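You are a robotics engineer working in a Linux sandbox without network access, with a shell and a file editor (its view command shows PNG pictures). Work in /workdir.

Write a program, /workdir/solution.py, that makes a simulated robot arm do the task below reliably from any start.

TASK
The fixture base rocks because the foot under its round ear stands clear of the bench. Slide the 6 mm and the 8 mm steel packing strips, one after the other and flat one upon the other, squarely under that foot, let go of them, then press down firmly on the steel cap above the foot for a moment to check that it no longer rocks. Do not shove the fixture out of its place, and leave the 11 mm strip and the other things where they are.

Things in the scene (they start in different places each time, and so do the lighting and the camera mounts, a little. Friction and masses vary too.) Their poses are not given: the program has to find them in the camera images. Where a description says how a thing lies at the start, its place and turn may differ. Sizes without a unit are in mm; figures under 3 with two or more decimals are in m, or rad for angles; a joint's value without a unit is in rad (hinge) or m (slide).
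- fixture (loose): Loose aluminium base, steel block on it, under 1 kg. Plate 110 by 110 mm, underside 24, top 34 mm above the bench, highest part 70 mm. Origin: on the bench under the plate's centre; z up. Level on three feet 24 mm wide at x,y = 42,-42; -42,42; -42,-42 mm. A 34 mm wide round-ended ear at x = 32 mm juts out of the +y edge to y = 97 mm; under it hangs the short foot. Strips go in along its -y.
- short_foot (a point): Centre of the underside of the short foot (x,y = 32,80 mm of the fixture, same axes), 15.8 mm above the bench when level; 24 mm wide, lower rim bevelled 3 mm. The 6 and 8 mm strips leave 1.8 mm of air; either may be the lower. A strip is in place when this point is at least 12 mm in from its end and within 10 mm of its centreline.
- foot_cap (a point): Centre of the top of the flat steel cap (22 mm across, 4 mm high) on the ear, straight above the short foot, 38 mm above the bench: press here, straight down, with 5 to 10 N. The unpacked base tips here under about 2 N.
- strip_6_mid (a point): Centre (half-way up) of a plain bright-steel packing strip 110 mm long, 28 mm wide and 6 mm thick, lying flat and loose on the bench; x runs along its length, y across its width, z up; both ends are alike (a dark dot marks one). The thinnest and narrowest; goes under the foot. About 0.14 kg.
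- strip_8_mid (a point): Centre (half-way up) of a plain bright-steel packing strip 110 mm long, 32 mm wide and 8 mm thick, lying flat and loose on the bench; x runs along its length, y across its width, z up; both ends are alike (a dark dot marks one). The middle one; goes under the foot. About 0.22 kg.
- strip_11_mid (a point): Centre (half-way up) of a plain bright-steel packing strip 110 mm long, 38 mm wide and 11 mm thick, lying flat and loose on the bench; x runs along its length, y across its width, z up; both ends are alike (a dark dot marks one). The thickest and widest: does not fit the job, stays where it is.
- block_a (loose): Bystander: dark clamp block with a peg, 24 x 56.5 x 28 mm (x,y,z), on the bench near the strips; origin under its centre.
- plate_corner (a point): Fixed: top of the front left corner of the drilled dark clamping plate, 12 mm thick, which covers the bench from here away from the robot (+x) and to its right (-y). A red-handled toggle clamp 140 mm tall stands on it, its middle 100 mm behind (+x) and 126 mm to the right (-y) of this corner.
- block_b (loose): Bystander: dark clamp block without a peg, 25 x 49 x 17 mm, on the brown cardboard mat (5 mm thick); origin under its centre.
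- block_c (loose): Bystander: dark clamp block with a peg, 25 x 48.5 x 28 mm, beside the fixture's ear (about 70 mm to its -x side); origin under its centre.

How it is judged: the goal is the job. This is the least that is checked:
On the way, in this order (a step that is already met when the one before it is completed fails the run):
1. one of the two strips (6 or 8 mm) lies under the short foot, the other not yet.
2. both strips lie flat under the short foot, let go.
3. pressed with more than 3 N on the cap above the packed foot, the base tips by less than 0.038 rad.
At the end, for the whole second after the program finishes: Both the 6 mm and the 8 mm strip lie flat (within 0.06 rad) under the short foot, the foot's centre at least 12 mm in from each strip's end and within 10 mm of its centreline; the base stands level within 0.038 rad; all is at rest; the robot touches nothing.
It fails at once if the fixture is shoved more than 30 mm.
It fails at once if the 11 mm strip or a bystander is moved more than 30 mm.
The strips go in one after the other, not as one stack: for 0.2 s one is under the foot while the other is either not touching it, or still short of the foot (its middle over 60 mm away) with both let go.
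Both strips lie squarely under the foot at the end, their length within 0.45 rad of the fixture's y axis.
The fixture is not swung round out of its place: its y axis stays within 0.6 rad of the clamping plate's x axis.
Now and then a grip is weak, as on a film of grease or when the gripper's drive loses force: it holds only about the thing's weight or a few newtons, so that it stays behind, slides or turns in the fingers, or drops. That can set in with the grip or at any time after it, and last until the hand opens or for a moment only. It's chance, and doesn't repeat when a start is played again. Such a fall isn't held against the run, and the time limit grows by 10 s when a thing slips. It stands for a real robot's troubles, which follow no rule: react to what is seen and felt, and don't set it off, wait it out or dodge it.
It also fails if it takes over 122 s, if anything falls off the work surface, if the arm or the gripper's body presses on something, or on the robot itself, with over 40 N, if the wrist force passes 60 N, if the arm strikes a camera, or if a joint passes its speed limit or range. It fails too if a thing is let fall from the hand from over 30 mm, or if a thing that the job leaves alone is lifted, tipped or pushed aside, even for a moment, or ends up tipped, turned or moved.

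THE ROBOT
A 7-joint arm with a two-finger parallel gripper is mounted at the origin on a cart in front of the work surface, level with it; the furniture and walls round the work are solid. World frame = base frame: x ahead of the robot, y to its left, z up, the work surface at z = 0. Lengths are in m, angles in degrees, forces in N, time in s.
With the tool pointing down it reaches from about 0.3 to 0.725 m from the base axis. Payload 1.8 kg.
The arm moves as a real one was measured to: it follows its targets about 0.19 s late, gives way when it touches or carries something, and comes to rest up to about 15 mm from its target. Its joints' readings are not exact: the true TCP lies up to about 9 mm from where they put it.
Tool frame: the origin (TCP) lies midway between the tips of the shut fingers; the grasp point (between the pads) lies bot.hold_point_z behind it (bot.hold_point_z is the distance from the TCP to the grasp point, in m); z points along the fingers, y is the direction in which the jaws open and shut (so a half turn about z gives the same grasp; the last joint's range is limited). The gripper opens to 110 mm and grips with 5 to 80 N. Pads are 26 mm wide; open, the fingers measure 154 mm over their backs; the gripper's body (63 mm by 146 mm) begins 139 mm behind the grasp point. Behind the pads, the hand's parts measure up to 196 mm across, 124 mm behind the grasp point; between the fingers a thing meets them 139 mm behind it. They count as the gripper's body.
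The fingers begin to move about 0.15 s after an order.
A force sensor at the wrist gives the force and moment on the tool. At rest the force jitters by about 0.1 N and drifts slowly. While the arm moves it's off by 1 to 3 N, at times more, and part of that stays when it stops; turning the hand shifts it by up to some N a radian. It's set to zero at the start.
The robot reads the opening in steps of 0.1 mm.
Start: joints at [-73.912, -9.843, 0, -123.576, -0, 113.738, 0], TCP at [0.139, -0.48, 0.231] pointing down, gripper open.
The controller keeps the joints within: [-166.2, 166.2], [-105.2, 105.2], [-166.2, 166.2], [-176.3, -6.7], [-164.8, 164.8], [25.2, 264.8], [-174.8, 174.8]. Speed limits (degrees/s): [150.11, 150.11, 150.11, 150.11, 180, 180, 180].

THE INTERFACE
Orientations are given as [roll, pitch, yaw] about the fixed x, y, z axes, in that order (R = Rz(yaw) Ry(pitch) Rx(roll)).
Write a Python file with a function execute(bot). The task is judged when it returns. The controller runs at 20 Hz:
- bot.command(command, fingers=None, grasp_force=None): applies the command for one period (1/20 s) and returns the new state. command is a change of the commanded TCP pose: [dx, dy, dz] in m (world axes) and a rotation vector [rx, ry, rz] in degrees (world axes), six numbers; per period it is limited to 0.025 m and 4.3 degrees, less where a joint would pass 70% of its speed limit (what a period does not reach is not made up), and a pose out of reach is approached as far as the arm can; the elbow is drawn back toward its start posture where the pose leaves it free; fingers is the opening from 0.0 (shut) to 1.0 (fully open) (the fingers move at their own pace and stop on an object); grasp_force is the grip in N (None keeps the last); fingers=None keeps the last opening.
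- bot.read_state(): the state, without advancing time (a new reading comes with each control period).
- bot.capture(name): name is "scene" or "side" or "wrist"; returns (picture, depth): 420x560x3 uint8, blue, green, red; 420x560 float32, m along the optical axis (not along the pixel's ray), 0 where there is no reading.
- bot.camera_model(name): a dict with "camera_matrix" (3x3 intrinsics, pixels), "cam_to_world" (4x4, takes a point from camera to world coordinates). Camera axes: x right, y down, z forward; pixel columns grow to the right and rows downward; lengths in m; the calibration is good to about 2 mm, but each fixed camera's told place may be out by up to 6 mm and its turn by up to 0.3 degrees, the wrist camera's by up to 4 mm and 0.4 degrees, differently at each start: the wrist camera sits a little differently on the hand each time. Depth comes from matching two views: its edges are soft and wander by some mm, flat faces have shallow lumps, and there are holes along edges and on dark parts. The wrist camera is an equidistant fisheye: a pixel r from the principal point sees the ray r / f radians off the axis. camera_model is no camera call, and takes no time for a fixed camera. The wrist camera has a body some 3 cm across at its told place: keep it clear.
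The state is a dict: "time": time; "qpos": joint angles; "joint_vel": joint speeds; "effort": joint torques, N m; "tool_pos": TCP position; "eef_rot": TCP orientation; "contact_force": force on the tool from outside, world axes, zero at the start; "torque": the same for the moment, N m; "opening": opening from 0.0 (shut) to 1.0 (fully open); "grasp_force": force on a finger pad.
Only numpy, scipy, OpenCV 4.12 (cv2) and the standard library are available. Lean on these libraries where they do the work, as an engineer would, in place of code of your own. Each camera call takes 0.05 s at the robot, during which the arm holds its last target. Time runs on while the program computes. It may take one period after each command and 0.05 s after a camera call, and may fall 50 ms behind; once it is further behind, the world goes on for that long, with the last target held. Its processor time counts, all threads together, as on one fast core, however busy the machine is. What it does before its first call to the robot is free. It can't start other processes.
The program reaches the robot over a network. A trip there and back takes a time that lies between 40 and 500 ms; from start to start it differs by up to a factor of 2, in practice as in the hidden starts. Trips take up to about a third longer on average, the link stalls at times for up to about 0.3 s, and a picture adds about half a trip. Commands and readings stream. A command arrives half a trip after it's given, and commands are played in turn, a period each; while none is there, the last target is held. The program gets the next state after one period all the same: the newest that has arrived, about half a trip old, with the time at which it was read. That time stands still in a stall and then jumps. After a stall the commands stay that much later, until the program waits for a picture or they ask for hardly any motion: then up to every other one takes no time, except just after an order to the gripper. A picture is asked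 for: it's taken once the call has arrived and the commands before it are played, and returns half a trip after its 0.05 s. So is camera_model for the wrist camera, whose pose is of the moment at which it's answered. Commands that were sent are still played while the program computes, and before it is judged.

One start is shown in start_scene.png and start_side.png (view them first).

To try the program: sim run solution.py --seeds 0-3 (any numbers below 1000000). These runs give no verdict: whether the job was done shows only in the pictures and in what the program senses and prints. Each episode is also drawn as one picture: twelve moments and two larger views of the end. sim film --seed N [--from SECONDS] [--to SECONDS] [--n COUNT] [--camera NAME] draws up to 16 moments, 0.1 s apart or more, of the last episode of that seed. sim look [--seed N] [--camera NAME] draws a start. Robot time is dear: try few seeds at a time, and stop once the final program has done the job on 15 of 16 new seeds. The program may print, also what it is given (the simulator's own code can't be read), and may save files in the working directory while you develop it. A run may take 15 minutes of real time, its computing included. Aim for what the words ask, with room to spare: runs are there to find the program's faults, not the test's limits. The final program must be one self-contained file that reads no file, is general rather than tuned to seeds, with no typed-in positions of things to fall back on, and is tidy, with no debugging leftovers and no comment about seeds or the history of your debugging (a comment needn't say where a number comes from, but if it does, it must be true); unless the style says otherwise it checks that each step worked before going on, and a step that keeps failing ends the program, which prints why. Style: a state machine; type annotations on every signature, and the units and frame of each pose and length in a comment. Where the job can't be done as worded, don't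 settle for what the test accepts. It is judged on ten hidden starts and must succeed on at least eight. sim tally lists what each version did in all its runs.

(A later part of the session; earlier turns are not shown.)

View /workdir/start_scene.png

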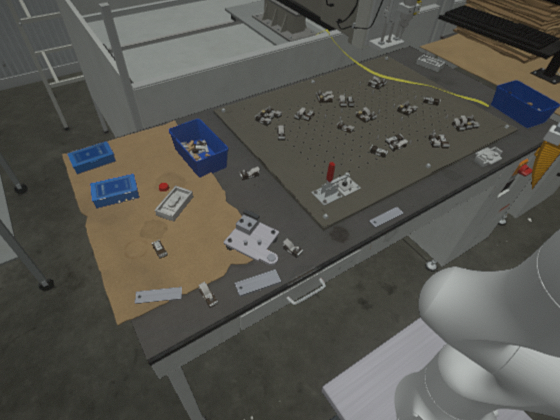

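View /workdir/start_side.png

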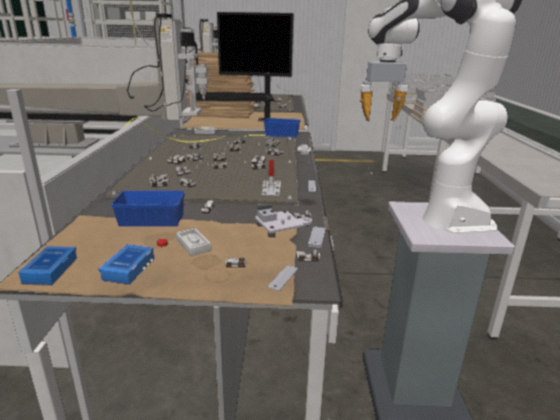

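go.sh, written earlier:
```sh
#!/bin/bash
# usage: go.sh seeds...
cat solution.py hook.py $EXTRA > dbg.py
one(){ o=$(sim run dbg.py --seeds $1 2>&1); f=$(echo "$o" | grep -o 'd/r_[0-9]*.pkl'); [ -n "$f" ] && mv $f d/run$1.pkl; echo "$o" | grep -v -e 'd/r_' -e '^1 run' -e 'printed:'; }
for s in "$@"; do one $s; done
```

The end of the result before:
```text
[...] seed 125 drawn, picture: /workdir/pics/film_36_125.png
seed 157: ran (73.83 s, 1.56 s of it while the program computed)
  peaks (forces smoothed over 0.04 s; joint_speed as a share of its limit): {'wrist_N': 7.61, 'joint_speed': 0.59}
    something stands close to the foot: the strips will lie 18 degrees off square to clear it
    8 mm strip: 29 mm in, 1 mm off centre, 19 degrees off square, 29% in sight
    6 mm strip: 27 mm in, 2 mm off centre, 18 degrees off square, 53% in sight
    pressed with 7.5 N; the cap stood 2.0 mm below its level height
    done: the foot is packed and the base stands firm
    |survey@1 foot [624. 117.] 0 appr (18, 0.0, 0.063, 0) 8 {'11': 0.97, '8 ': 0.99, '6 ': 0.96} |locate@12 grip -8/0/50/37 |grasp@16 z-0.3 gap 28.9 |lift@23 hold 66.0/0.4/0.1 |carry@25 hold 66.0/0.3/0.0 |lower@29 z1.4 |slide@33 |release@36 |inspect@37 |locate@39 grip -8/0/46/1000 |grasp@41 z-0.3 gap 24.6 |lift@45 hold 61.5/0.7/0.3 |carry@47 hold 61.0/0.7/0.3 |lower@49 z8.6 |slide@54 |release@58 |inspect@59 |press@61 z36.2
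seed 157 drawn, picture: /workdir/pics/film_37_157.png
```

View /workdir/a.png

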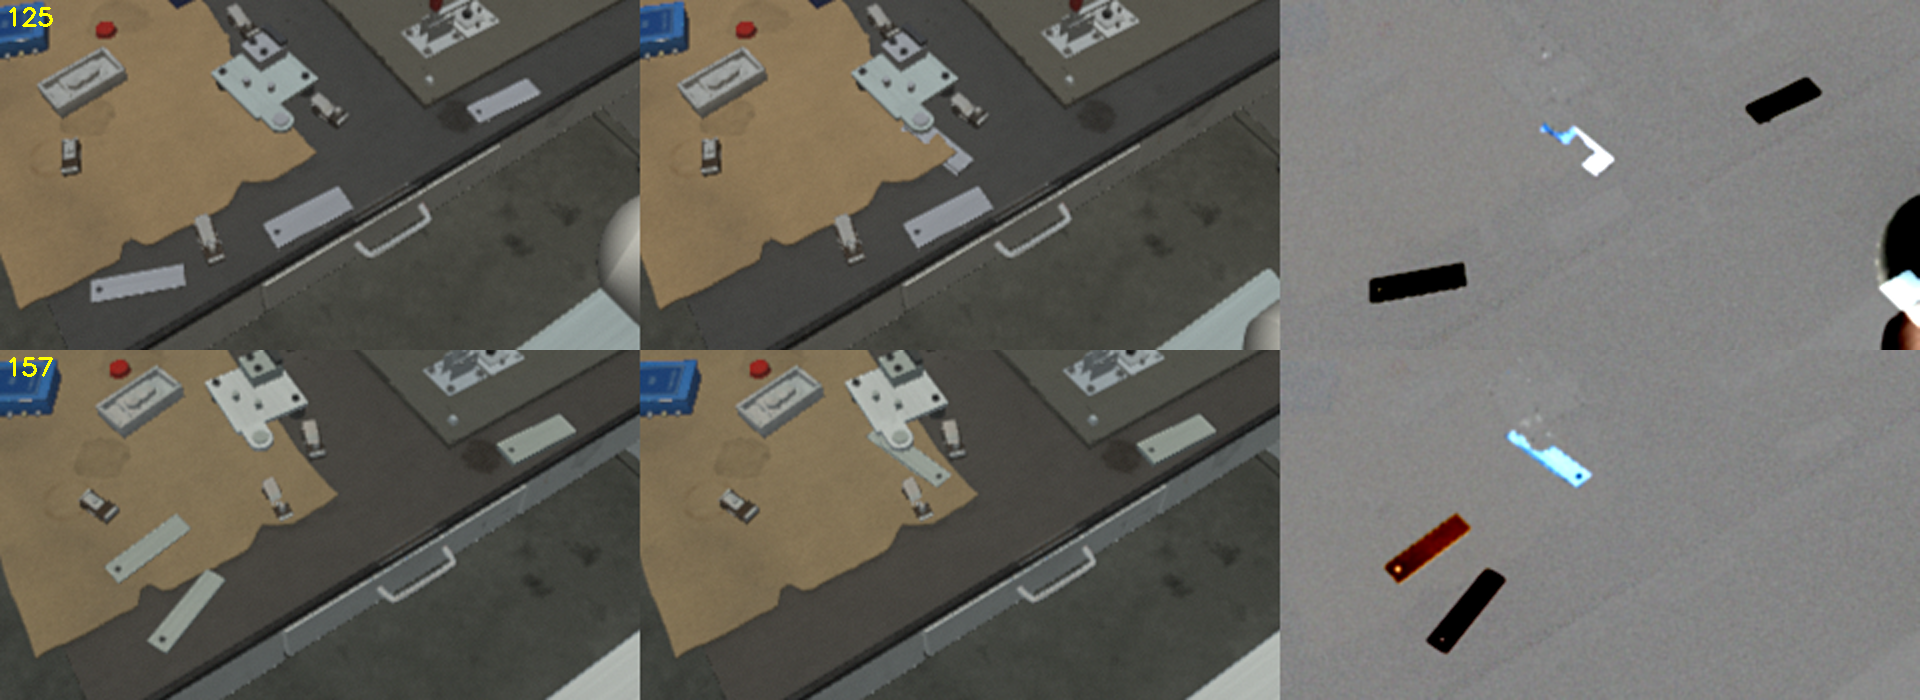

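```bash
cd /workdir; md5sum solution.py; sim run solution.py --seeds 5000-5007 2>&1 | tee d/final_a.txt | grep -v printed:
```

```text
0d91d4af8f4b6be866bcb36f9844ec90  solution.py
seed 5000: ran (74.18 s, 1.32 s of it while the program computed)
  peaks (forces smoothed over 0.04 s; joint_speed as a share of its limit): {'wrist_N': 8.47, 'joint_speed': 0.62}
    8 mm strip: 27 mm in, 1 mm off centre, 0 degrees off square, 52% in sight
    6 mm strip: 28 mm in, 2 mm off centre, 0 degrees off square, 51% in sight
    pressed with 7.7 N; the cap stood 2.4 mm below its level height
    done: the foot is packed and the base stands firm
seed 5001: ran (60.77 s, 1.06 s of it while the program computed)
  peaks (forces smoothed over 0.04 s; joint_speed as a share of its limit): {'wrist_N': 8.15, 'joint_speed': 0.48}
    8 mm strip: 27 mm in, 0 mm off centre, 0 degrees off square, 53% in sight
    6 mm strip: 28 mm in, 1 mm off centre, 0 degrees off square, 50% in sight
    pressed with 7.5 N; the cap stood 3.4 mm below its level height
    done: the foot is packed and the base stands firm
seed 5002: ran (63.8 s, 1.27 s of it while the program computed)
  peaks (forces smoothed over 0.04 s; joint_speed as a share of its limit): {'wrist_N': 8.03, 'joint_speed': 0.6}
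    8 mm strip: 26 mm in, 1 mm off centre, 1 degrees off square, 45% in sight
    6 mm strip: 28 mm in, 2 mm off centre, 1 degrees off square, 43% in sight
    pressed with 7.6 N; the cap stood 2.0 mm below its level height
    done: the foot is packed and the base stands firm
seed 5003: ran (73.84 s, 1.44 s of it while the program computed)
  peaks (forces smoothed over 0.04 s; joint_speed as a share of its limit): {'wrist_N': 7.92, 'joint_speed': 0.58}
    8 mm strip: 28 mm in, 0 mm off centre, 1 degrees off square, 12% in sight
    6 mm strip: 24 mm in, 2 mm off centre, 0 degrees off square, 27% in sight
    pressed with 7.6 N; the cap stood 2.1 mm below its level height
    done: the foot is packed and the base stands firm
seed 5004: ran (13.2 s, 1.0 s of it while the program computed)
  peaks (forces smoothed over 0.04 s; joint_speed as a share of its limit): {'wrist_N': 2.46, 'joint_speed': 0.25}
    stopped: something that must stay where it is blocks the way to the foot
seed 5005: ran (73.5 s, 0.76 s of it while the program computed)
  peaks (forces smoothed over 0.04 s; joint_speed as a share of its limit): {'wrist_N': 7.58, 'joint_speed': 0.61}
    8 mm strip: 26 mm in, 3 mm off centre, 2 degrees off square, 53% in sight
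    6 mm strip: 29 mm in, 1 mm off centre, 0 degrees off square, 52% in sight
    pressed with 7.4 N; the cap stood 2.3 mm below its level height
    done: the foot is packed and the base stands firm
seed 5006: ran (79.18 s, 1.37 s of it while the program computed)
  peaks (forces smoothed over 0.04 s; joint_speed as a share of its limit): {'wrist_N': 8.02, 'joint_speed': 0.62}
    something stands close to the foot: the strips will lie 12 degrees off square to clear it
    20.5 s, 8 mm strip: it slipped out of the fingers; going on with LOCATE
    8 mm strip: 22 mm in, 1 mm off centre, 11 degrees off square, 29% in sight
    6 mm strip: 25 mm in, 2 mm off centre, 12 degrees off square, 55% in sight
    pressed with 7.6 N; the cap stood 2.7 mm below its level height
    done: the foot is packed and the base stands firm
seed 5007: ran (67.36 s, 0.74 s of it while the program computed)
  peaks (forces smoothed over 0.04 s; joint_speed as a share of its limit): {'wrist_N': 7.64, 'joint_speed': 0.5}
    8 mm strip: 27 mm in, 2 mm off centre, 0 degrees off square, 30% in sight
    6 mm strip: 26 mm in, 2 mm off centre, 0 degrees off square, 48% in sight
    pressed with 7.6 N; the cap stood 2.2 mm below its level height
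    done: the foot is packed and the base stands firm
seed 5000 drawn, picture: /workdir/pics/film_45_5000.png
seed 5001 drawn, picture: /workdir/pics/film_45_5001.png
seed 5002 drawn, picture: /workdir/pics/film_45_5002.png
seed 5003 drawn, picture: /workdir/pics/film_45_5003.png
seed 5004 drawn, picture: /workdir/pics/film_45_5004.png
seed 5005 drawn, picture: /workdir/pics/film_45_5005.png
seed 5006 drawn, picture: /workdir/pics/film_45_5006.png
seed 5007 drawn, picture: /workdir/pics/film_45_5007.png
8 run
```

```bash
cd /workdir && cat solution.py; cat go.sh; cat d/final_a.txt
```

```bash
cd /workdir && ls; ls pics | tail -20; sim tally | tail -30
```

```text
"""Pack the fixture's short foot with the 6 mm and 8 mm strips, then press on the cap to prove it.

Units: lengths in m, angles in rad, forces in N, time in s, unless a comment says otherwise.
Frames:
  base   the robot's base frame as its joint readings give it (x ahead, y left, z up).
  tool   origin between the fingertips, z along the fingers, y along the jaws' travel.
  local  the plan-view frame of a Pose: first axis along its heading, second to the left of it.
A "height" is measured up from the bench plane that the wrist camera sees.
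A "hand pose" is [x, y, z, tilt about x, tilt about y, yaw] of the TCP in the base frame; with no
tilt the fingers point straight down. The "nose" of a strip is the end that goes under the foot.
"""
from __future__ import annotations

from collections import Counter, deque
from dataclasses import dataclass, replace
from enum import Enum, auto
from itertools import product
from typing import Any, Callable

import cv2
import numpy as np
from scipy import fft
from scipy.spatial.transform import Rotation

Array = np.ndarray
DEG = np.pi / 180
MM = 0.001


@dataclass(frozen=True)
class Strip:
    name: str
    width: float  # m
    thickness: float  # m

    @property
    def half_size(self) -> tuple[float, float]:
        return STRIP_LENGTH / 2, self.width / 2

    def distance(self, local: Array) -> Array:
        """Distance (m, negative inside) of points in the strip's local frame from its outline."""
        return (abs(local) - self.half_size).max(axis=-1)


THIN = Strip("6 mm strip", 0.028, 0.006)
MIDDLE = Strip("8 mm strip", 0.032, 0.008)
SPARE = Strip("11 mm strip", 0.038, 0.011)

# The parts, m.
STRIP_LENGTH = 0.110
DOT_FROM_MIDDLE = 0.045
DOT_RADIUS = 0.004
PLATE_SIDE = 0.110
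PLATE_THICKNESS = 0.010
PLATE_TOP = 0.034  # height
CAP_TOP = 0.038  # height
EAR_RADIUS = 0.017
FOOT = np.array([-0.080, 0.032])  # local frame of the plate's centre, heading the way strips go in

# The hand, m, tool frame.
FULL_OPENING = 0.110
PAD_HALF_WIDTH = 0.013  # along x
FINGER_FACE = 0.012  # x of the fingers' ribbed faces
TIP_THICKNESS = 0.004  # along y
FINGER_TAPER = 0.43  # thickness gained per unit of height above the tip

# The arm.
PERIOD = 0.05  # s
STIFFNESS = 600.0  # N/m, vertical
YAW_LIMIT = 125 * DEG  # keeps the last joint within its range all over the bench
REACH = (0.33, 0.72)  # m from the base axis

# The plan.
SURVEY_X, SURVEY_Z = 0.42, 0.18  # m, base frame: the line along which the TCP surveys the bench
LOOK_HEIGHT = 0.075  # m, fingertips; clears the whole fixture
CARRY_HEIGHT = 0.064  # m, fingertips; clears the blocks, the ear and the plate's pegs
NOSE_LENGTHS = (0.063, 0.072, 0.081)  # m from the grip to the nose; the shortest keeps the fingers off the ear
STAND_OFF = 0.029  # m from the nose to the foot's centre where a strip is lowered
DEPTH_IN = 0.026  # m that the nose goes past the foot's centre
CREEP = 0.006  # m at the end of the slide that are taken slowly, since the arm tends to overshoot
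RELEASE_PLAY = 0.004  # m by which each pad leaves a strip that is let go
NOSE_DOWN = 1.2 * DEG  # a sliding strip rides on its nose, with the fingertips clear
MOST_DROOP = 5 * DEG  # of a held strip, that pitching the hand makes up for
MOST_DOUBT = 0.15  # of a strip's fit, beyond which the strip is taken not to be there
GRIP_FORCE, TOUCH_FORCE, SLIDE_FORCE, PRESS_FORCE = 50.0, 2.5, 1.8, 7.5  # N


class Failure(Exception):
    """The job cannot go on; the message says why."""


class Dropped(Exception):
    """The fingers have closed on nothing while they should be holding a strip."""


# ---------------------------------------------------------------- plan-view geometry

def wrap(angle: float, period: float = 2 * np.pi) -> float:
    return (angle + period / 2) % period - period / 2


def turn(angle: float) -> Array:
    return np.array([[np.cos(angle), -np.sin(angle)], [np.sin(angle), np.cos(angle)]])


@dataclass(frozen=True)
class Pose:
    xy: Array  # m, base frame
    heading: float  # rad from the base x axis

    def to_local(self, points: Array) -> Array:
        """Points (m) from the base frame to this pose's local frame."""
        return (points - self.xy) @ turn(self.heading)

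    def to_base(self, points: Array) -> Array:
        """Points (m) from this pose's local frame to the base frame."""
        return points @ turn(self.heading).T + self.xy

    def moved(self, along: float, left: float = 0.0, turned: float = 0.0) -> Pose:
        """This pose shifted (m, local frame) and then turned (rad)."""
        return Pose(self.to_base(np.array([along, left])), wrap(self.heading + turned))


def fixture_distance(local: Array) -> Array:
    """Distance (m, negative inside) of points in the plate's local frame from plate and ear."""
    plate = abs(local).max(axis=-1) - PLATE_SIDE / 2
    along = local[..., 0] - np.clip(local[..., 0], FOOT[0], 0.0)
    return np.minimum(plate, np.hypot(along, local[..., 1] - FOOT[1]) - EAR_RADIUS)


def grid(half_length: float, half_width: float, step: float = MM) -> Array:
    """Points (m) of a centred grid, indexed [along, across, coordinate]."""
    axes = [np.arange(-round(half / step), round(half / step) + 1) * step for half in (half_length, half_width)]
    return np.stack(np.meshgrid(*axes, indexing="ij"), axis=-1)


def finger_thickness(height: Array) -> Array:
    """Thickness (m) of a finger at a height (m) above its tip."""
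    return TIP_THICKNESS + FINGER_TAPER * height


# ---------------------------------------------------------------- perception

def grow(mask: Array, pixels: int) -> Array:
    return cv2.dilate(mask.astype(np.uint8), np.ones((2 * pixels + 1,) * 2, np.uint8)) > 0


def shed_specks(mask: Array) -> Array:
    """The mask without its parts that are under three pixels wide."""
    return grow(~grow(~mask, 1), 1)


def blobs(mask: Array, least: int) -> list[Array]:
    """The connected parts of a mask that have at least so many pixels, largest first."""
    _, labels, stats, _ = cv2.connectedComponentsWithStats(mask.astype(np.uint8))
    areas = stats[1:, cv2.CC_STAT_AREA]
    return [labels == i + 1 for i in np.argsort(-areas)[:12] if areas[i] >= least]


def brownness(picture: Array) -> Array:
    """0 for grey, about 0.2 for cardboard, over 0.4 for the orange fingers."""
    blue, red = picture[..., 0].astype(np.float32), picture[..., 2].astype(np.float32)
    return (red - blue) / (red + blue + 1)


def transform(matrix: Array, points: Array) -> Array:
    return points @ matrix[:3, :3].T.astype(points.dtype) + matrix[:3, 3].astype(points.dtype)


class Lens:
    """A pinhole or equidistant fisheye lens. Points are in m, in the camera's frame."""

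    def __init__(self, matrix: Array, shape: tuple[int, int], fisheye: bool) -> None:
        self.focal, self.centre, self.fisheye = matrix[0, 0], matrix[:2, 2], fisheye
        flat = (np.stack(np.indices(shape)[::-1], axis=-1) - self.centre) / self.focal
        if fisheye:
            angle = np.linalg.norm(flat, axis=-1, keepdims=True) + 1e-9
            flat *= np.tan(angle) / angle
        self.rays = np.dstack([flat, np.ones(shape)]).astype(np.float32)

    def points(self, depth: Array) -> Array:
        return self.rays * depth[..., None]

    def pixels(self, points: Array) -> Array:
        flat = points[..., :2] / points[..., 2:]
        if self.fisheye:
            slope = np.hypot(flat[..., :1], flat[..., 1:]) + 1e-9
            flat = flat * np.arctan(slope) / slope
        return (flat * self.focal + self.centre).astype(np.float32)


@dataclass(frozen=True)
class Sighting:
    pose: Pose  # the middle of a strip or of the plate
    top: float  # m, height of the top face's middle
    slope: tuple[float, float] = (0.0, 0.0)  # rise of the top face per unit of base x and y
    seen: float = 0.0  # share of the top face that shows
    doubt: float = 0.0  # share of the top face's place where a lower surface shows instead
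    score: float = 0.0  # mm^2 of evidence for this pose, less that against it

    def top_at(self, xy: Array) -> Array:
        """Height (m) of the top face's plane over points (m, base frame)."""
        return self.top + (xy - self.pose.xy) @ np.array(self.slope)


@dataclass(frozen=True)
class Hold:
    """How a strip lies in the fingers, tool frame."""
    nose: float  # m, x of the nose
    below: float  # m, z of the nose's lower edge
    droop: float  # rad, positive with the nose down


class View:
    """One wrist picture, with every pixel's place in the base frame, its height and its material."""

    def __init__(self, picture: Array, depth: Array, lens: Lens, tool: Array, mount: Array) -> None:
        # tool: tool frame to base frame; mount: camera frame to tool frame (4x4, m).
        self.lens, self.tool, self.camera = lens, tool, tool @ mount
        valid = depth > 0
        holes_filled = np.where(valid, depth, cv2.dilate(depth, np.ones((5, 5), np.uint8)))
        self.points = transform(self.camera, lens.points(holes_filled))
        brown = brownness(picture)
        off_centre = np.linalg.norm(self.points[..., :2] - self.camera[:2, 3], axis=-1)
        near = valid & (off_centre < 0.35)
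        radius = np.linalg.norm(self.points[..., :2], axis=-1)
        self.usable = (off_centre < 0.27) & (radius > REACH[0]) & (radius < REACH[1])  # in reach, heights exact
        self.plane = self._fit_bench(near & (abs(brown) < 0.09) & (abs(self.points[..., 2]) < 0.025))

        raw = (self.points[..., 2] - self.bench_z(self.points[..., :2])).astype(np.float32)
        weight = cv2.GaussianBlur(valid.astype(np.float32), (0, 0), 1.0)
        self.height = cv2.GaussianBlur(np.clip(raw, -0.02, 0.09) * valid, (0, 0), 1.0) / (weight + 1e-6)
        bench = near & (abs(raw) < 0.001)
        brown -= np.median(brown[bench])
        self.light = picture / np.median(picture[bench], axis=0).astype(np.float32)  # bench = 1
        self.known = (weight > 0.3) & ~grow(brown > 0.38, 4)  # has depth and is no finger
        self.mat = self.known & (brown > 0.09) & (self.light[..., 2] > 1.3)
        self.grey = self.known & (brown < 0.09)
        self.bright = self.grey & (self.light[..., 0] > 1.42)
        raised = self.known & valid & ~self.mat & (self.height > 0.004) & (raw < 0.075)
        inner = raised & ~grow(self.mat, 2)  # the mat's height smears past its edge
        self.solid = inner | (raised & grow(inner & (self.height > 0.014), 2))

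    def _fit_bench(self, candidates: Array) -> Array:
        """Coefficients of z = a x + b y + c (m, base frame) of the lowest broad grey surface."""
        points = self.points[candidates][::7].astype(float)
        if len(points) < 200:
            raise Failure("the wrist camera sees no bare bench")
        design = np.c_[points[:, :2], np.ones(len(points))]
        plane = np.array([0.0, 0.0, np.percentile(points[:, 2], 20)])
        for band in (0.005, 0.004, 0.003, 0.003, 0.002, 0.002, 0.002):
            inliers = abs(points[:, 2] - design @ plane) < band
            plane = np.linalg.lstsq(design[inliers], points[inliers, 2], rcond=None)[0]
        return plane

    def bench_z(self, xy: Array) -> Array:
        """The bench's z under plan-view points (m, base frame)."""
        return xy @ self.plane[:2] + self.plane[2]

    def sample(self, image: Array, points: Array) -> Array:
        """The image's values where a 2-D array of points (m, base frame) appears in it."""
        pixels = self.lens.pixels(transform(np.linalg.inv(self.camera), points))
        return cv2.remap(image.astype(np.float32), pixels, None, cv2.INTER_LINEAR)

    def middle(self, mask: Array) -> Array:
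        """Plan-view mean (m, base frame) of the masked pixels."""
        return self.points[mask][:, :2].mean(axis=0).astype(float)

    def obstacles(self) -> Array:
        """Rows of [x, y, height] (m, base frame) for all that stands on the bench, mat aside."""
        return np.c_[self.points[self.solid][:, :2], self.height[self.solid]]

    def match(self, outline: Callable[[Array], Array], size: tuple[float, float], thickness: float,
              guess: Sighting, search: tuple[float, float], turns: Array, prior: Callable[[Pose], float],
              pull: float, dotted: bool) -> Sighting:
        """Fit the bright top face of a flat part, which may be partly covered, in the plane of a guess.

        outline gives the distance (m) from the face's edge in its local frame, size its half extents (m).
        It is sought within search (m; along, across) of the guess, turned from it by each of turns.
        Bright pixels in the plane count for a pose, most along its edges; lower surfaces count against
        it; whatever is higher could hide the face and counts for nothing. prior is a cost in mm^2,
        and pull the cost of each mm^2 of squared distance from the guess.
        """
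        above = self.height - guess.top_at(self.points[..., :2])
        level = (above > -thickness / 2) & (above < 0.0025)
        face = self.bright & level & ~grow(self.bright & (above > 0.0035), 3)
        dot = self.grey & level & ~self.bright & grow(face, 4) & (above > -0.0015)
        lower = np.clip(-(above + 0.0002) / 0.0008, 0, 1) * (self.known & ~(self.grey & level))
        radius = np.hypot(size[0] + search[0], size[1] + search[1]) + 0.004
        plan = guess.pose.xy + grid(radius, radius)
        evidence = self.sample(np.dstack([face, lower, dot]),
                               np.dstack([plan, self.bench_z(plan) + guess.top_at(plan)]))

        local = grid(size[0] + 0.004, size[1] + 0.004)
        distance = outline(local)
        inside = np.clip(0.5 - distance / MM, 0, 1)
        rim = -np.clip(distance / MM, -1, 1) * np.clip(3 - abs(distance) / MM, 0, 1)
        spot = np.linalg.norm(local - [DOT_FROM_MIDDLE, 0], axis=-1) < DOT_RADIUS
        kernel = np.stack([inside + rim, -0.6 * inside, 3.0 * spot * dotted]).astype(np.float32)
        margin = np.round(np.array(search) / MM).astype(int)
        shape = np.array(inside.shape) + 2 * margin
        padded = [fft.next_fast_len(int(length), real=True) for length in shape]
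        spectrum = fft.rfft2(kernel, padded).conj()
        straying = pull * (grid(*search) ** 2).sum(axis=-1) / MM ** 2

        def best_at(heading: float) -> Sighting:
            rotation = turn(-heading)  # acts on (column, row) pairs
            shift = (len(evidence) - 1) / 2 - rotation @ (shape[::-1] - 1) / 2
            patch = cv2.warpAffine(evidence, np.c_[rotation, shift], (int(shape[1]), int(shape[0])),
                                   flags=cv2.INTER_LINEAR | cv2.WARP_INVERSE_MAP)
            scores = fft.irfft2((fft.rfft2(patch.transpose(2, 0, 1), padded) * spectrum).sum(axis=0), padded)
            scores = scores[:straying.shape[0], :straying.shape[1]] - straying
            row, column = np.unravel_index(scores.argmax(), scores.shape)
            pose = Pose(guess.pose.xy, heading).moved(*(np.array([row, column]) - margin) * MM)
            window = patch[row:row + inside.shape[0], column:column + inside.shape[1]]
< truncated lines 316-918 >
...g < 0:
                break
            pose = pose.moved(0.0, turned=np.pi)
        if self.grip.room < 0.002:
            raise Failure(f"there is no room for the fingers beside the {self.strip.name}")
        return State.GRASP

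    def grasp(self) -> State:
        """Bring the fingertips level with the strip's underside, by feel if that is the bench, and close them."""
        arm, known = self.arm, self.strips[self.strip]
        spot = known.pose.moved(self.grip.along, self.grip.left)
        underside = float(known.top_at(spot.xy)) - self.strip.thickness
        on_bench = underside < 0.0015 and np.hypot(*known.slope) < 1.5 * DEG
        arm.opening = self.grip.opening
        arm.glide(self.hand_at(spot, underside + 0.045, known.slope), 0.08)
        lined_up = self.grip.room > 0.02 or arm.settle(0.003, 0.0015, 0.006)
        if lined_up:
            arm.glide(self.hand_at(spot, underside + 0.015, known.slope), 0.05)
        if not (lined_up and arm.settle(0.003, 0.002, 0.005)):
            self.rise(LOOK_HEIGHT + underside)
            return self.setback("the hand did not settle over it", State.LOCATE)
        arm.zero_force()
        if on_bench:
            arm.glide(self.hand_at(spot, -0.002), 0.025)
            touched = arm.lean(TOUCH_FORCE)
            misjudged = arm.hand()[2] - self.view.bench_z(spot.xy)
            if not touched or misjudged > (0.003 if self.has_felt_bench else 0.0055):
                self.rise(LOOK_HEIGHT)
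                return self.setback("the fingers did not reach the bench", State.LOCATE)
            arm.leaning = None
        else:
            arm.glide(self.hand_at(spot, underside + 0.0015, known.slope), 0.012)
            arm.settle(0.003, 0.002, 0.0008)
        arm.trimmed[:3] = 0
        arm.set_fingers(0.0)
        gap, squeeze = arm.gap(), arm.state["grasp_force"]
        if not -0.011 < gap - self.strip.width < 0.001 or arm.grip_is_weak():
            arm.set_fingers(self.grip.opening)
            self.rise(LOOK_HEIGHT + underside)
            return self.setback(f"the fingers closed to {gap / MM:.1f} mm with {squeeze:.0f} N", State.LOCATE)
        arm.held_width = self.strip.width
        if on_bench:  # the touch shows how far the camera's told place is out along the fingers
            self.mount[2, 3] -= misjudged
            self.view.plane[2] += misjudged
            self.has_felt_bench = True
        self.hold = Hold(STRIP_LENGTH / 2 - self.grip.along, 0.0, 0.0)
        return State.SLIDE if known.seen > 0.2 and self.in_lane(known) else State.LIFT

    def lift(self) -> State:
        """Draw the strip out from under the fixture if need be, lift it and see how it is held."""
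        arm, known = self.arm, self.strips[self.strip]
        shift = plan_draw_out(self.strip, known, self.fixture, self.known_obstacles(but=[self.strip]))
        if abs(shift) > MM:
            goal = arm.reference.copy()
            goal[:2] += shift * turn(goal[5])[:, 0]
            goal[2] = arm.hand()[2] + 0.002
            arm.trimmed = np.ones(6)
            arm.glide(goal, 0.04)
            arm.settle(0.004, 0.004, 0.004, 1.5)
        self.pickup = Pose(arm.hand()[:2], arm.reference[5])
        self.note_where_held(known.top - self.strip.thickness)
        self.rise(CARRY_HEIGHT)
        hold = self.look().find_hold(self.strip)
        if hold is None:
            return self.setback("it hangs askew in the fingers", State.PUT_DOWN)
        self.hold = hold
        if not self.approach.nose - 0.008 < hold.nose < 0.102 or abs(hold.droop) > MOST_DROOP:
            return self.setback("it is not held as planned", State.PUT_DOWN)
        if arm.grip_is_weak():
            return self.setback("the grip has gone weak", State.PUT_DOWN)
        return State.CARRY

    def carry(self) -> State:
        """Bring the strip over the lane; measure the fixture and the hold again from there."""
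        self.arm.glide(self.lowering_pose(-STAND_OFF, CARRY_HEIGHT), 0.2)
        hold = self.look().find_hold(self.strip)
        self.refind_fixture()
        if hold is None or hold.nose < self.approach.nose - 0.011 or abs(hold.droop) > MOST_DROOP:
            return self.setback("it has moved in the fingers", State.PUT_DOWN)
        self.hold = hold
        return State.LOWER

    def lower(self) -> State:
        """Set the nose down in front of the foot, on the bench or on the first strip."""
        arm = self.arm
        arm.glide(self.lowering_pose(-STAND_OFF, CAP_TOP + 0.012), 0.04)
        arm.settle(0.005, 0.005, 0.012, 2.0)
        arm.glide(self.lowering_pose(-STAND_OFF, self.stack_height + 0.010), 0.04)
        if arm.settle(0.005, 0.0025, 0.006):
            arm.zero_force()
            touching = self.lowering_pose(-STAND_OFF, self.stack_height)
            arm.glide(touching, 0.02)
            if arm.lean(SLIDE_FORCE) and arm.hand()[2] < touching[2] + 0.003:
                return State.SLIDE
        self.rise(CARRY_HEIGHT)
        return self.setback("it did not come down where it should", State.CARRY)

    def slide(self) -> State:
        """Slide the strip in, riding lightly on its nose; stop if it meets anything."""
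        arm = self.arm
        arm.leaning, arm.trimmed = SLIDE_FORCE, np.ones(6)
        start, goal = arm.reference.copy(), self.lowering_pose(DEPTH_IN - CREEP, self.stack_height)
        goal[2] = start[2]
        inward = turn(self.lane.heading)[:, 0]

        def jammed() -> bool:
            return -arm.force()[:2] @ inward > 5.0

        arm.glide(goal, 0.025, stop=jammed)
        arm.wait(0.4)
        for _ in range(round(4.0 / PERIOD)):
            if jammed():
                break
            if self.lane.to_local(arm.hand()[:2])[0] + self.hold.nose > DEPTH_IN - 0.002:
                return State.RELEASE
            arm.reference[:2] += 0.005 * PERIOD * inward
            arm.tick()
        start[2] = arm.reference[2]
        arm.glide(start, 0.04)
        arm.come_to_rest()
        self.let_go(self.stack_height)
        return self.setback("it met something on its way in", State.SEARCH)

    def release(self) -> State:
        """Open the fingers and lift them away; INSPECT checks the outcome."""
        self.let_go(self.stack_height)
        return State.INSPECT

    def inspect(self) -> State:
        """Check that the strip lies under the foot, as far as the mat lets it be seen."""
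        self.arm.opening = 0.08
        self.arm.glide(self.hand_at(self.lane.moved(-0.075), LOOK_HEIGHT), 0.1)
        found = self.look().refind_strip(self.strip, self.strips[self.strip], 0.06)
        self.refind_fixture()
        if found.doubt > MOST_DOUBT:
            return self.setback("it is not under the foot", State.SEARCH)
        self.strips[self.strip] = found = replace(found, pose=facing(found.pose, self.lane.heading))
        along, left = found.pose.to_local(self.fixture.to_base(FOOT))
        depth_in = STRIP_LENGTH / 2 - along
        skew = wrap(found.pose.heading - self.fixture.heading)
        print(f"{self.strip.name}: {depth_in / MM:.0f} mm in, {abs(left) / MM:.0f} mm off centre, "
              f"{abs(skew) / DEG:.0f} degrees off square, {found.seen:.0%} in sight")
        if depth_in < 0.016 or abs(left) > 0.0075 or abs(skew) > 0.4:
            return self.setback("it is not well under the foot", State.LOCATE)
        self.packed.append(self.waiting.pop(0))
        return State.LOCATE if self.waiting else State.PRESS

    def put_down(self) -> State:
        """Lay a badly held strip back where it was lifted, to take it afresh."""
        arm = self.arm
        support = self.strips[self.strip].top - self.strip.thickness
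        if np.linalg.norm(arm.reference[:2] - self.pickup.xy) > 0.02:
            self.rise(CARRY_HEIGHT + 0.04)
            arm.glide(self.hand_at(self.pickup, CARRY_HEIGHT + 0.04), 0.2)
        arm.glide(self.hand_at(self.pickup, support + 0.02), 0.05)
        arm.settle(0.004, 0.004, 0.008, 1.5)
        arm.zero_force()
        arm.glide(self.hand_at(self.pickup, support), 0.025)
        arm.lean(TOUCH_FORCE)
        self.let_go(support)
        return State.LOCATE

    def search(self) -> State:
        """Look for a strip that is not where it should be, around where the hand last had it."""
        arm, strip = self.arm, self.strip
        here = Pose(arm.hand()[:2], arm.hand()[5])
        arm.opening = FULL_OPENING
        arm.glide(self.hand_at(Pose(here.xy - [0.04, 0.0], 0.0), SURVEY_Z - 0.05))
        view = self.look()
        others = {other: sighting for other, sighting in self.strips.items() if other is not strip}
        found = view.find_strip(strip, None, others)
        if found is None or found.seen < 0.8:
            fallen = view.find_fallen_strip(strip, here.xy, others, self.fixture)
            found = max(filter(None, (found, fallen)), key=lambda each: each.score, default=None)
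        if found is None:
            found = view.refind_strip(strip, Sighting(here, strip.thickness), 0.05)
            if found.doubt > MOST_DOUBT:
                raise Failure(f"the {strip.name} is lost")
        self.strips[strip] = found
        return State.LOCATE

    def press(self) -> State:
        """Press on the cap with the shut fingers and feel that it hardly gives."""
        arm, cap = self.arm, self.fixture.moved(*FOOT)
        arm.opening = 0.0
        arm.glide(self.hand_at(cap, LOOK_HEIGHT - 0.01), 0.09)
        arm.glide(self.hand_at(cap, CAP_TOP + 0.008), 0.05)
        if not arm.settle(0.002, 0.002, 0.004):
            self.rise(LOOK_HEIGHT)
            return self.setback("the hand did not settle over the cap", State.PRESS)
        arm.zero_force()
        arm.glide(self.hand_at(cap, CAP_TOP - 0.004), 0.02)
        arm.trimmed[:] = 0
        pressed = arm.lean(PRESS_FORCE)
        arm.wait(1.5)
        force, give = arm.force()[2], self.view.bench_z(cap.xy) + CAP_TOP - arm.hand()[2]
        print(f"pressed with {force:.1f} N; the cap stood {give / MM:.1f} mm below its level height")
        self.rise(LOOK_HEIGHT + 0.02)
        arm.come_to_rest()
        if not pressed or force < 5.0:
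            return self.setback("the force did not build up", State.PRESS)
        if give > 0.006:
            raise Failure("the base still rocks")
        return State.DONE


def execute(bot: Any) -> None:
    try:
        Job(bot).run()
        print("done: the foot is packed and the base stands firm")
    except Failure as failure:
        print(f"stopped: {failure}")
#!/bin/bash
# usage: go.sh seeds...
cat solution.py hook.py $EXTRA > dbg.py
one(){ o=$(sim run dbg.py --seeds $1 2>&1); f=$(echo "$o" | grep -o 'd/r_[0-9]*.pkl'); [ -n "$f" ] && mv $f d/run$1.pkl; echo "$o" | grep -v -e 'd/r_' -e '^1 run' -e 'printed:'; }
for s in "$@"; do one $s; done
seed 5000: ran (74.18 s, 1.32 s of it while the program computed)
  peaks (forces smoothed over 0.04 s; joint_speed as a share of its limit): {'wrist_N': 8.47, 'joint_speed': 0.62}
  printed:
    8 mm strip: 27 mm in, 1 mm off centre, 0 degrees off square, 52% in sight
    6 mm strip: 28 mm in, 2 mm off centre, 0 degrees off square, 51% in sight
    pressed with 7.7 N; the cap stood 2.4 mm below its level height
    done: the foot is packed and the base stands firm
seed 5001: ran (60.77 s, 1.06 s of it while the program computed)
  peaks (forces smoothed over 0.04 s; joint_speed as a share of its limit): {'wrist_N': 8.15, 'joint_speed': 0.48}
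  printed:
    8 mm strip: 27 mm in, 0 mm off centre, 0 degrees off square, 53% in sight
    6 mm strip: 28 mm in, 1 mm off centre, 0 degrees off square, 50% in sight
    pressed with 7.5 N; the cap stood 3.4 mm below its level height
    done: the foot is packed and the base stands firm
seed 5002: ran (63.8 s, 1.27 s of it while the program computed)
  peaks (forces smoothed over 0.04 s; joint_speed as a share of its limit): {'wrist_N': 8.03, 'joint_speed': 0.6}
  printed:
    8 mm strip: 26 mm in, 1 mm off centre, 1 degrees off square, 45% in sight
    6 mm strip: 28 mm in, 2 mm off centre, 1 degrees off square, 43% in sight
    pressed with 7.6 N; the cap stood 2.0 mm below its level height
    done: the foot is packed and the base stands firm
seed 5003: ran (73.84 s, 1.44 s of it while the program computed)
  peaks (forces smoothed over 0.04 s; joint_speed as a share of its limit): {'wrist_N': 7.92, 'joint_speed': 0.58}
  printed:
    8 mm strip: 28 mm in, 0 mm off centre, 1 degrees off square, 12% in sight
    6 mm strip: 24 mm in, 2 mm off centre, 0 degrees off square, 27% in sight
    pressed with 7.6 N; the cap stood 2.1 mm below its level height
    done: the foot is packed and the base stands firm
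seed 5004: ran (13.2 s, 1.0 s of it while the program computed)
  peaks (forces smoothed over 0.04 s; joint_speed as a share of its limit): {'wrist_N': 2.46, 'joint_speed': 0.25}
  printed:
    stopped: something that must stay where it is blocks the way to the foot
seed 5005: ran (73.5 s, 0.76 s of it while the program computed)
  peaks (forces smoothed over 0.04 s; joint_speed as a share of its limit): {'wrist_N': 7.58, 'joint_speed': 0.61}
  printed:
    8 mm strip: 26 mm in, 3 mm off centre, 2 degrees off square, 53% in sight
    6 mm strip: 29 mm in, 1 mm off centre, 0 degrees off square, 52% in sight
    pressed with 7.4 N; the cap stood 2.3 mm below its level height
    done: the foot is packed and the base stands firm
seed 5006: ran (79.18 s, 1.37 s of it while the program computed)
  peaks (forces smoothed over 0.04 s; joint_speed as a share of its limit): {'wrist_N': 8.02, 'joint_speed': 0.62}
  printed:
    something stands close to the foot: the strips will lie 12 degrees off square to clear it
    20.5 s, 8 mm strip: it slipped out of the fingers; going on with LOCATE
    8 mm strip: 22 mm in, 1 mm off centre, 11 degrees off square, 29% in sight
    6 mm strip: 25 mm in, 2 mm off centre, 12 degrees off square, 55% in sight
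    pressed with 7.6 N; the cap stood 2.7 mm below its level height
    done: the foot is packed and the base stands firm
seed 5007: ran (67.36 s, 0.74 s of it while the program computed)
  peaks (forces smoothed over 0.04 s; joint_speed as a share of its limit): {'wrist_N': 7.64, 'joint_speed': 0.5}
  printed:
    8 mm strip: 27 mm in, 2 mm off centre, 0 degrees off square, 30% in sight
    6 mm strip: 26 mm in, 2 mm off centre, 0 degrees off square, 48% in sight
    pressed with 7.6 N; the cap stood 2.2 mm below its level height
    done: the foot is packed and the base stands firm
seed 5000 drawn, picture: /workdir/pics/film_45_5000.png
seed 5001 drawn, picture: /workdir/pics/film_45_5001.png
seed 5002 drawn, picture: /workdir/pics/film_45_5002.png
seed 5003 drawn, picture: /workdir/pics/film_45_5003.png
seed 5004 drawn, picture: /workdir/pics/film_45_5004.png
seed 5005 drawn, picture: /workdir/pics/film_45_5005.png
seed 5006 drawn, picture: /workdir/pics/film_45_5006.png
seed 5007 drawn, picture: /workdir/pics/film_45_5007.png
8 run
```

```text
a.png
a1.png
b.png
b1.png
b2.png
d
dbg.py
df.py
ed.py
fr.py
go.sh
hook.py
inj.py
inj2.py
l5.png
ld.py
m0.png
m1.png
m2.png
one.py
p1.py
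p2.py
p3.py
pics
show.py
solution.py
start_scene.png
start_side.png
t1.py
t2.py
u.py
x.py
look_27.png
look_28.png
look_29.png
look_3.png
look_30.png
look_31.png
look_32.png
look_33.png
look_34.png
look_35.png
look_36.png
look_37.png
look_4.png
look_5.png
look_6.png
look_7.png
look_8.png
look_9.png
part_0_140.png
part_1_109.png
versions 1-6: 17 runs
version 7, dbg.py: 4 runs, on seeds 1,21,148,151; peak wrist force 8 N, highest fall 0 mm, largest shift of a thing to be left alone 0 mm
version 8, dbg.py: 1 runs, on seeds 109; peak wrist force 5 N, highest fall 32 mm, largest shift of a thing to be left alone 0 mm
version 9, dbg.py: 1 runs, on seeds 140; peak wrist force 4 N, highest fall 2 mm, largest shift of a thing to be left alone 3 mm
version 10, dbg.py: 1 runs, on seeds 109; peak wrist force 9 N, highest fall 3 mm, largest shift of a thing to be left alone 0 mm
version 11, dbg.py: 1 runs, on seeds 140; peak wrist force 8 N, highest fall 0 mm, largest shift of a thing to be left alone 1 mm
version 12, dbg.py: 1 runs, on seeds 104; peak wrist force 8 N, highest fall 0 mm, largest shift of a thing to be left alone 4 mm
version 13, dbg.py: 3 runs, on seeds 35,103,153; peak wrist force 8 N, highest fall 1 mm, largest shift of a thing to be left alone 1 mm
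version 14, dbg.py: 4 runs, on seeds 104,110,146,157; peak wrist force 8 N, highest fall 0 mm, largest shift of a thing to be left alone 1 mm
version 15, dbg.py: 1 runs, on seeds 114; peak wrist force 8 N, highest fall 0 mm, largest shift of a thing to be left alone 0 mm
version 16, dbg.py: 1 runs, on seeds 125; peak wrist force 8 N, highest fall 34 mm, largest shift of a thing to be left alone 4 mm
version 17, dbg.py: 2 runs, on seeds 125,157; peak wrist force 8 N, highest fall 0 mm, largest shift of a thing to be left alone 0 mm
version 18, solution.py as it stands: 8 runs, on seeds 5000-5007; peak wrist force 8 N, highest fall 0 mm, largest shift of a thing to be left alone 1 mm
```

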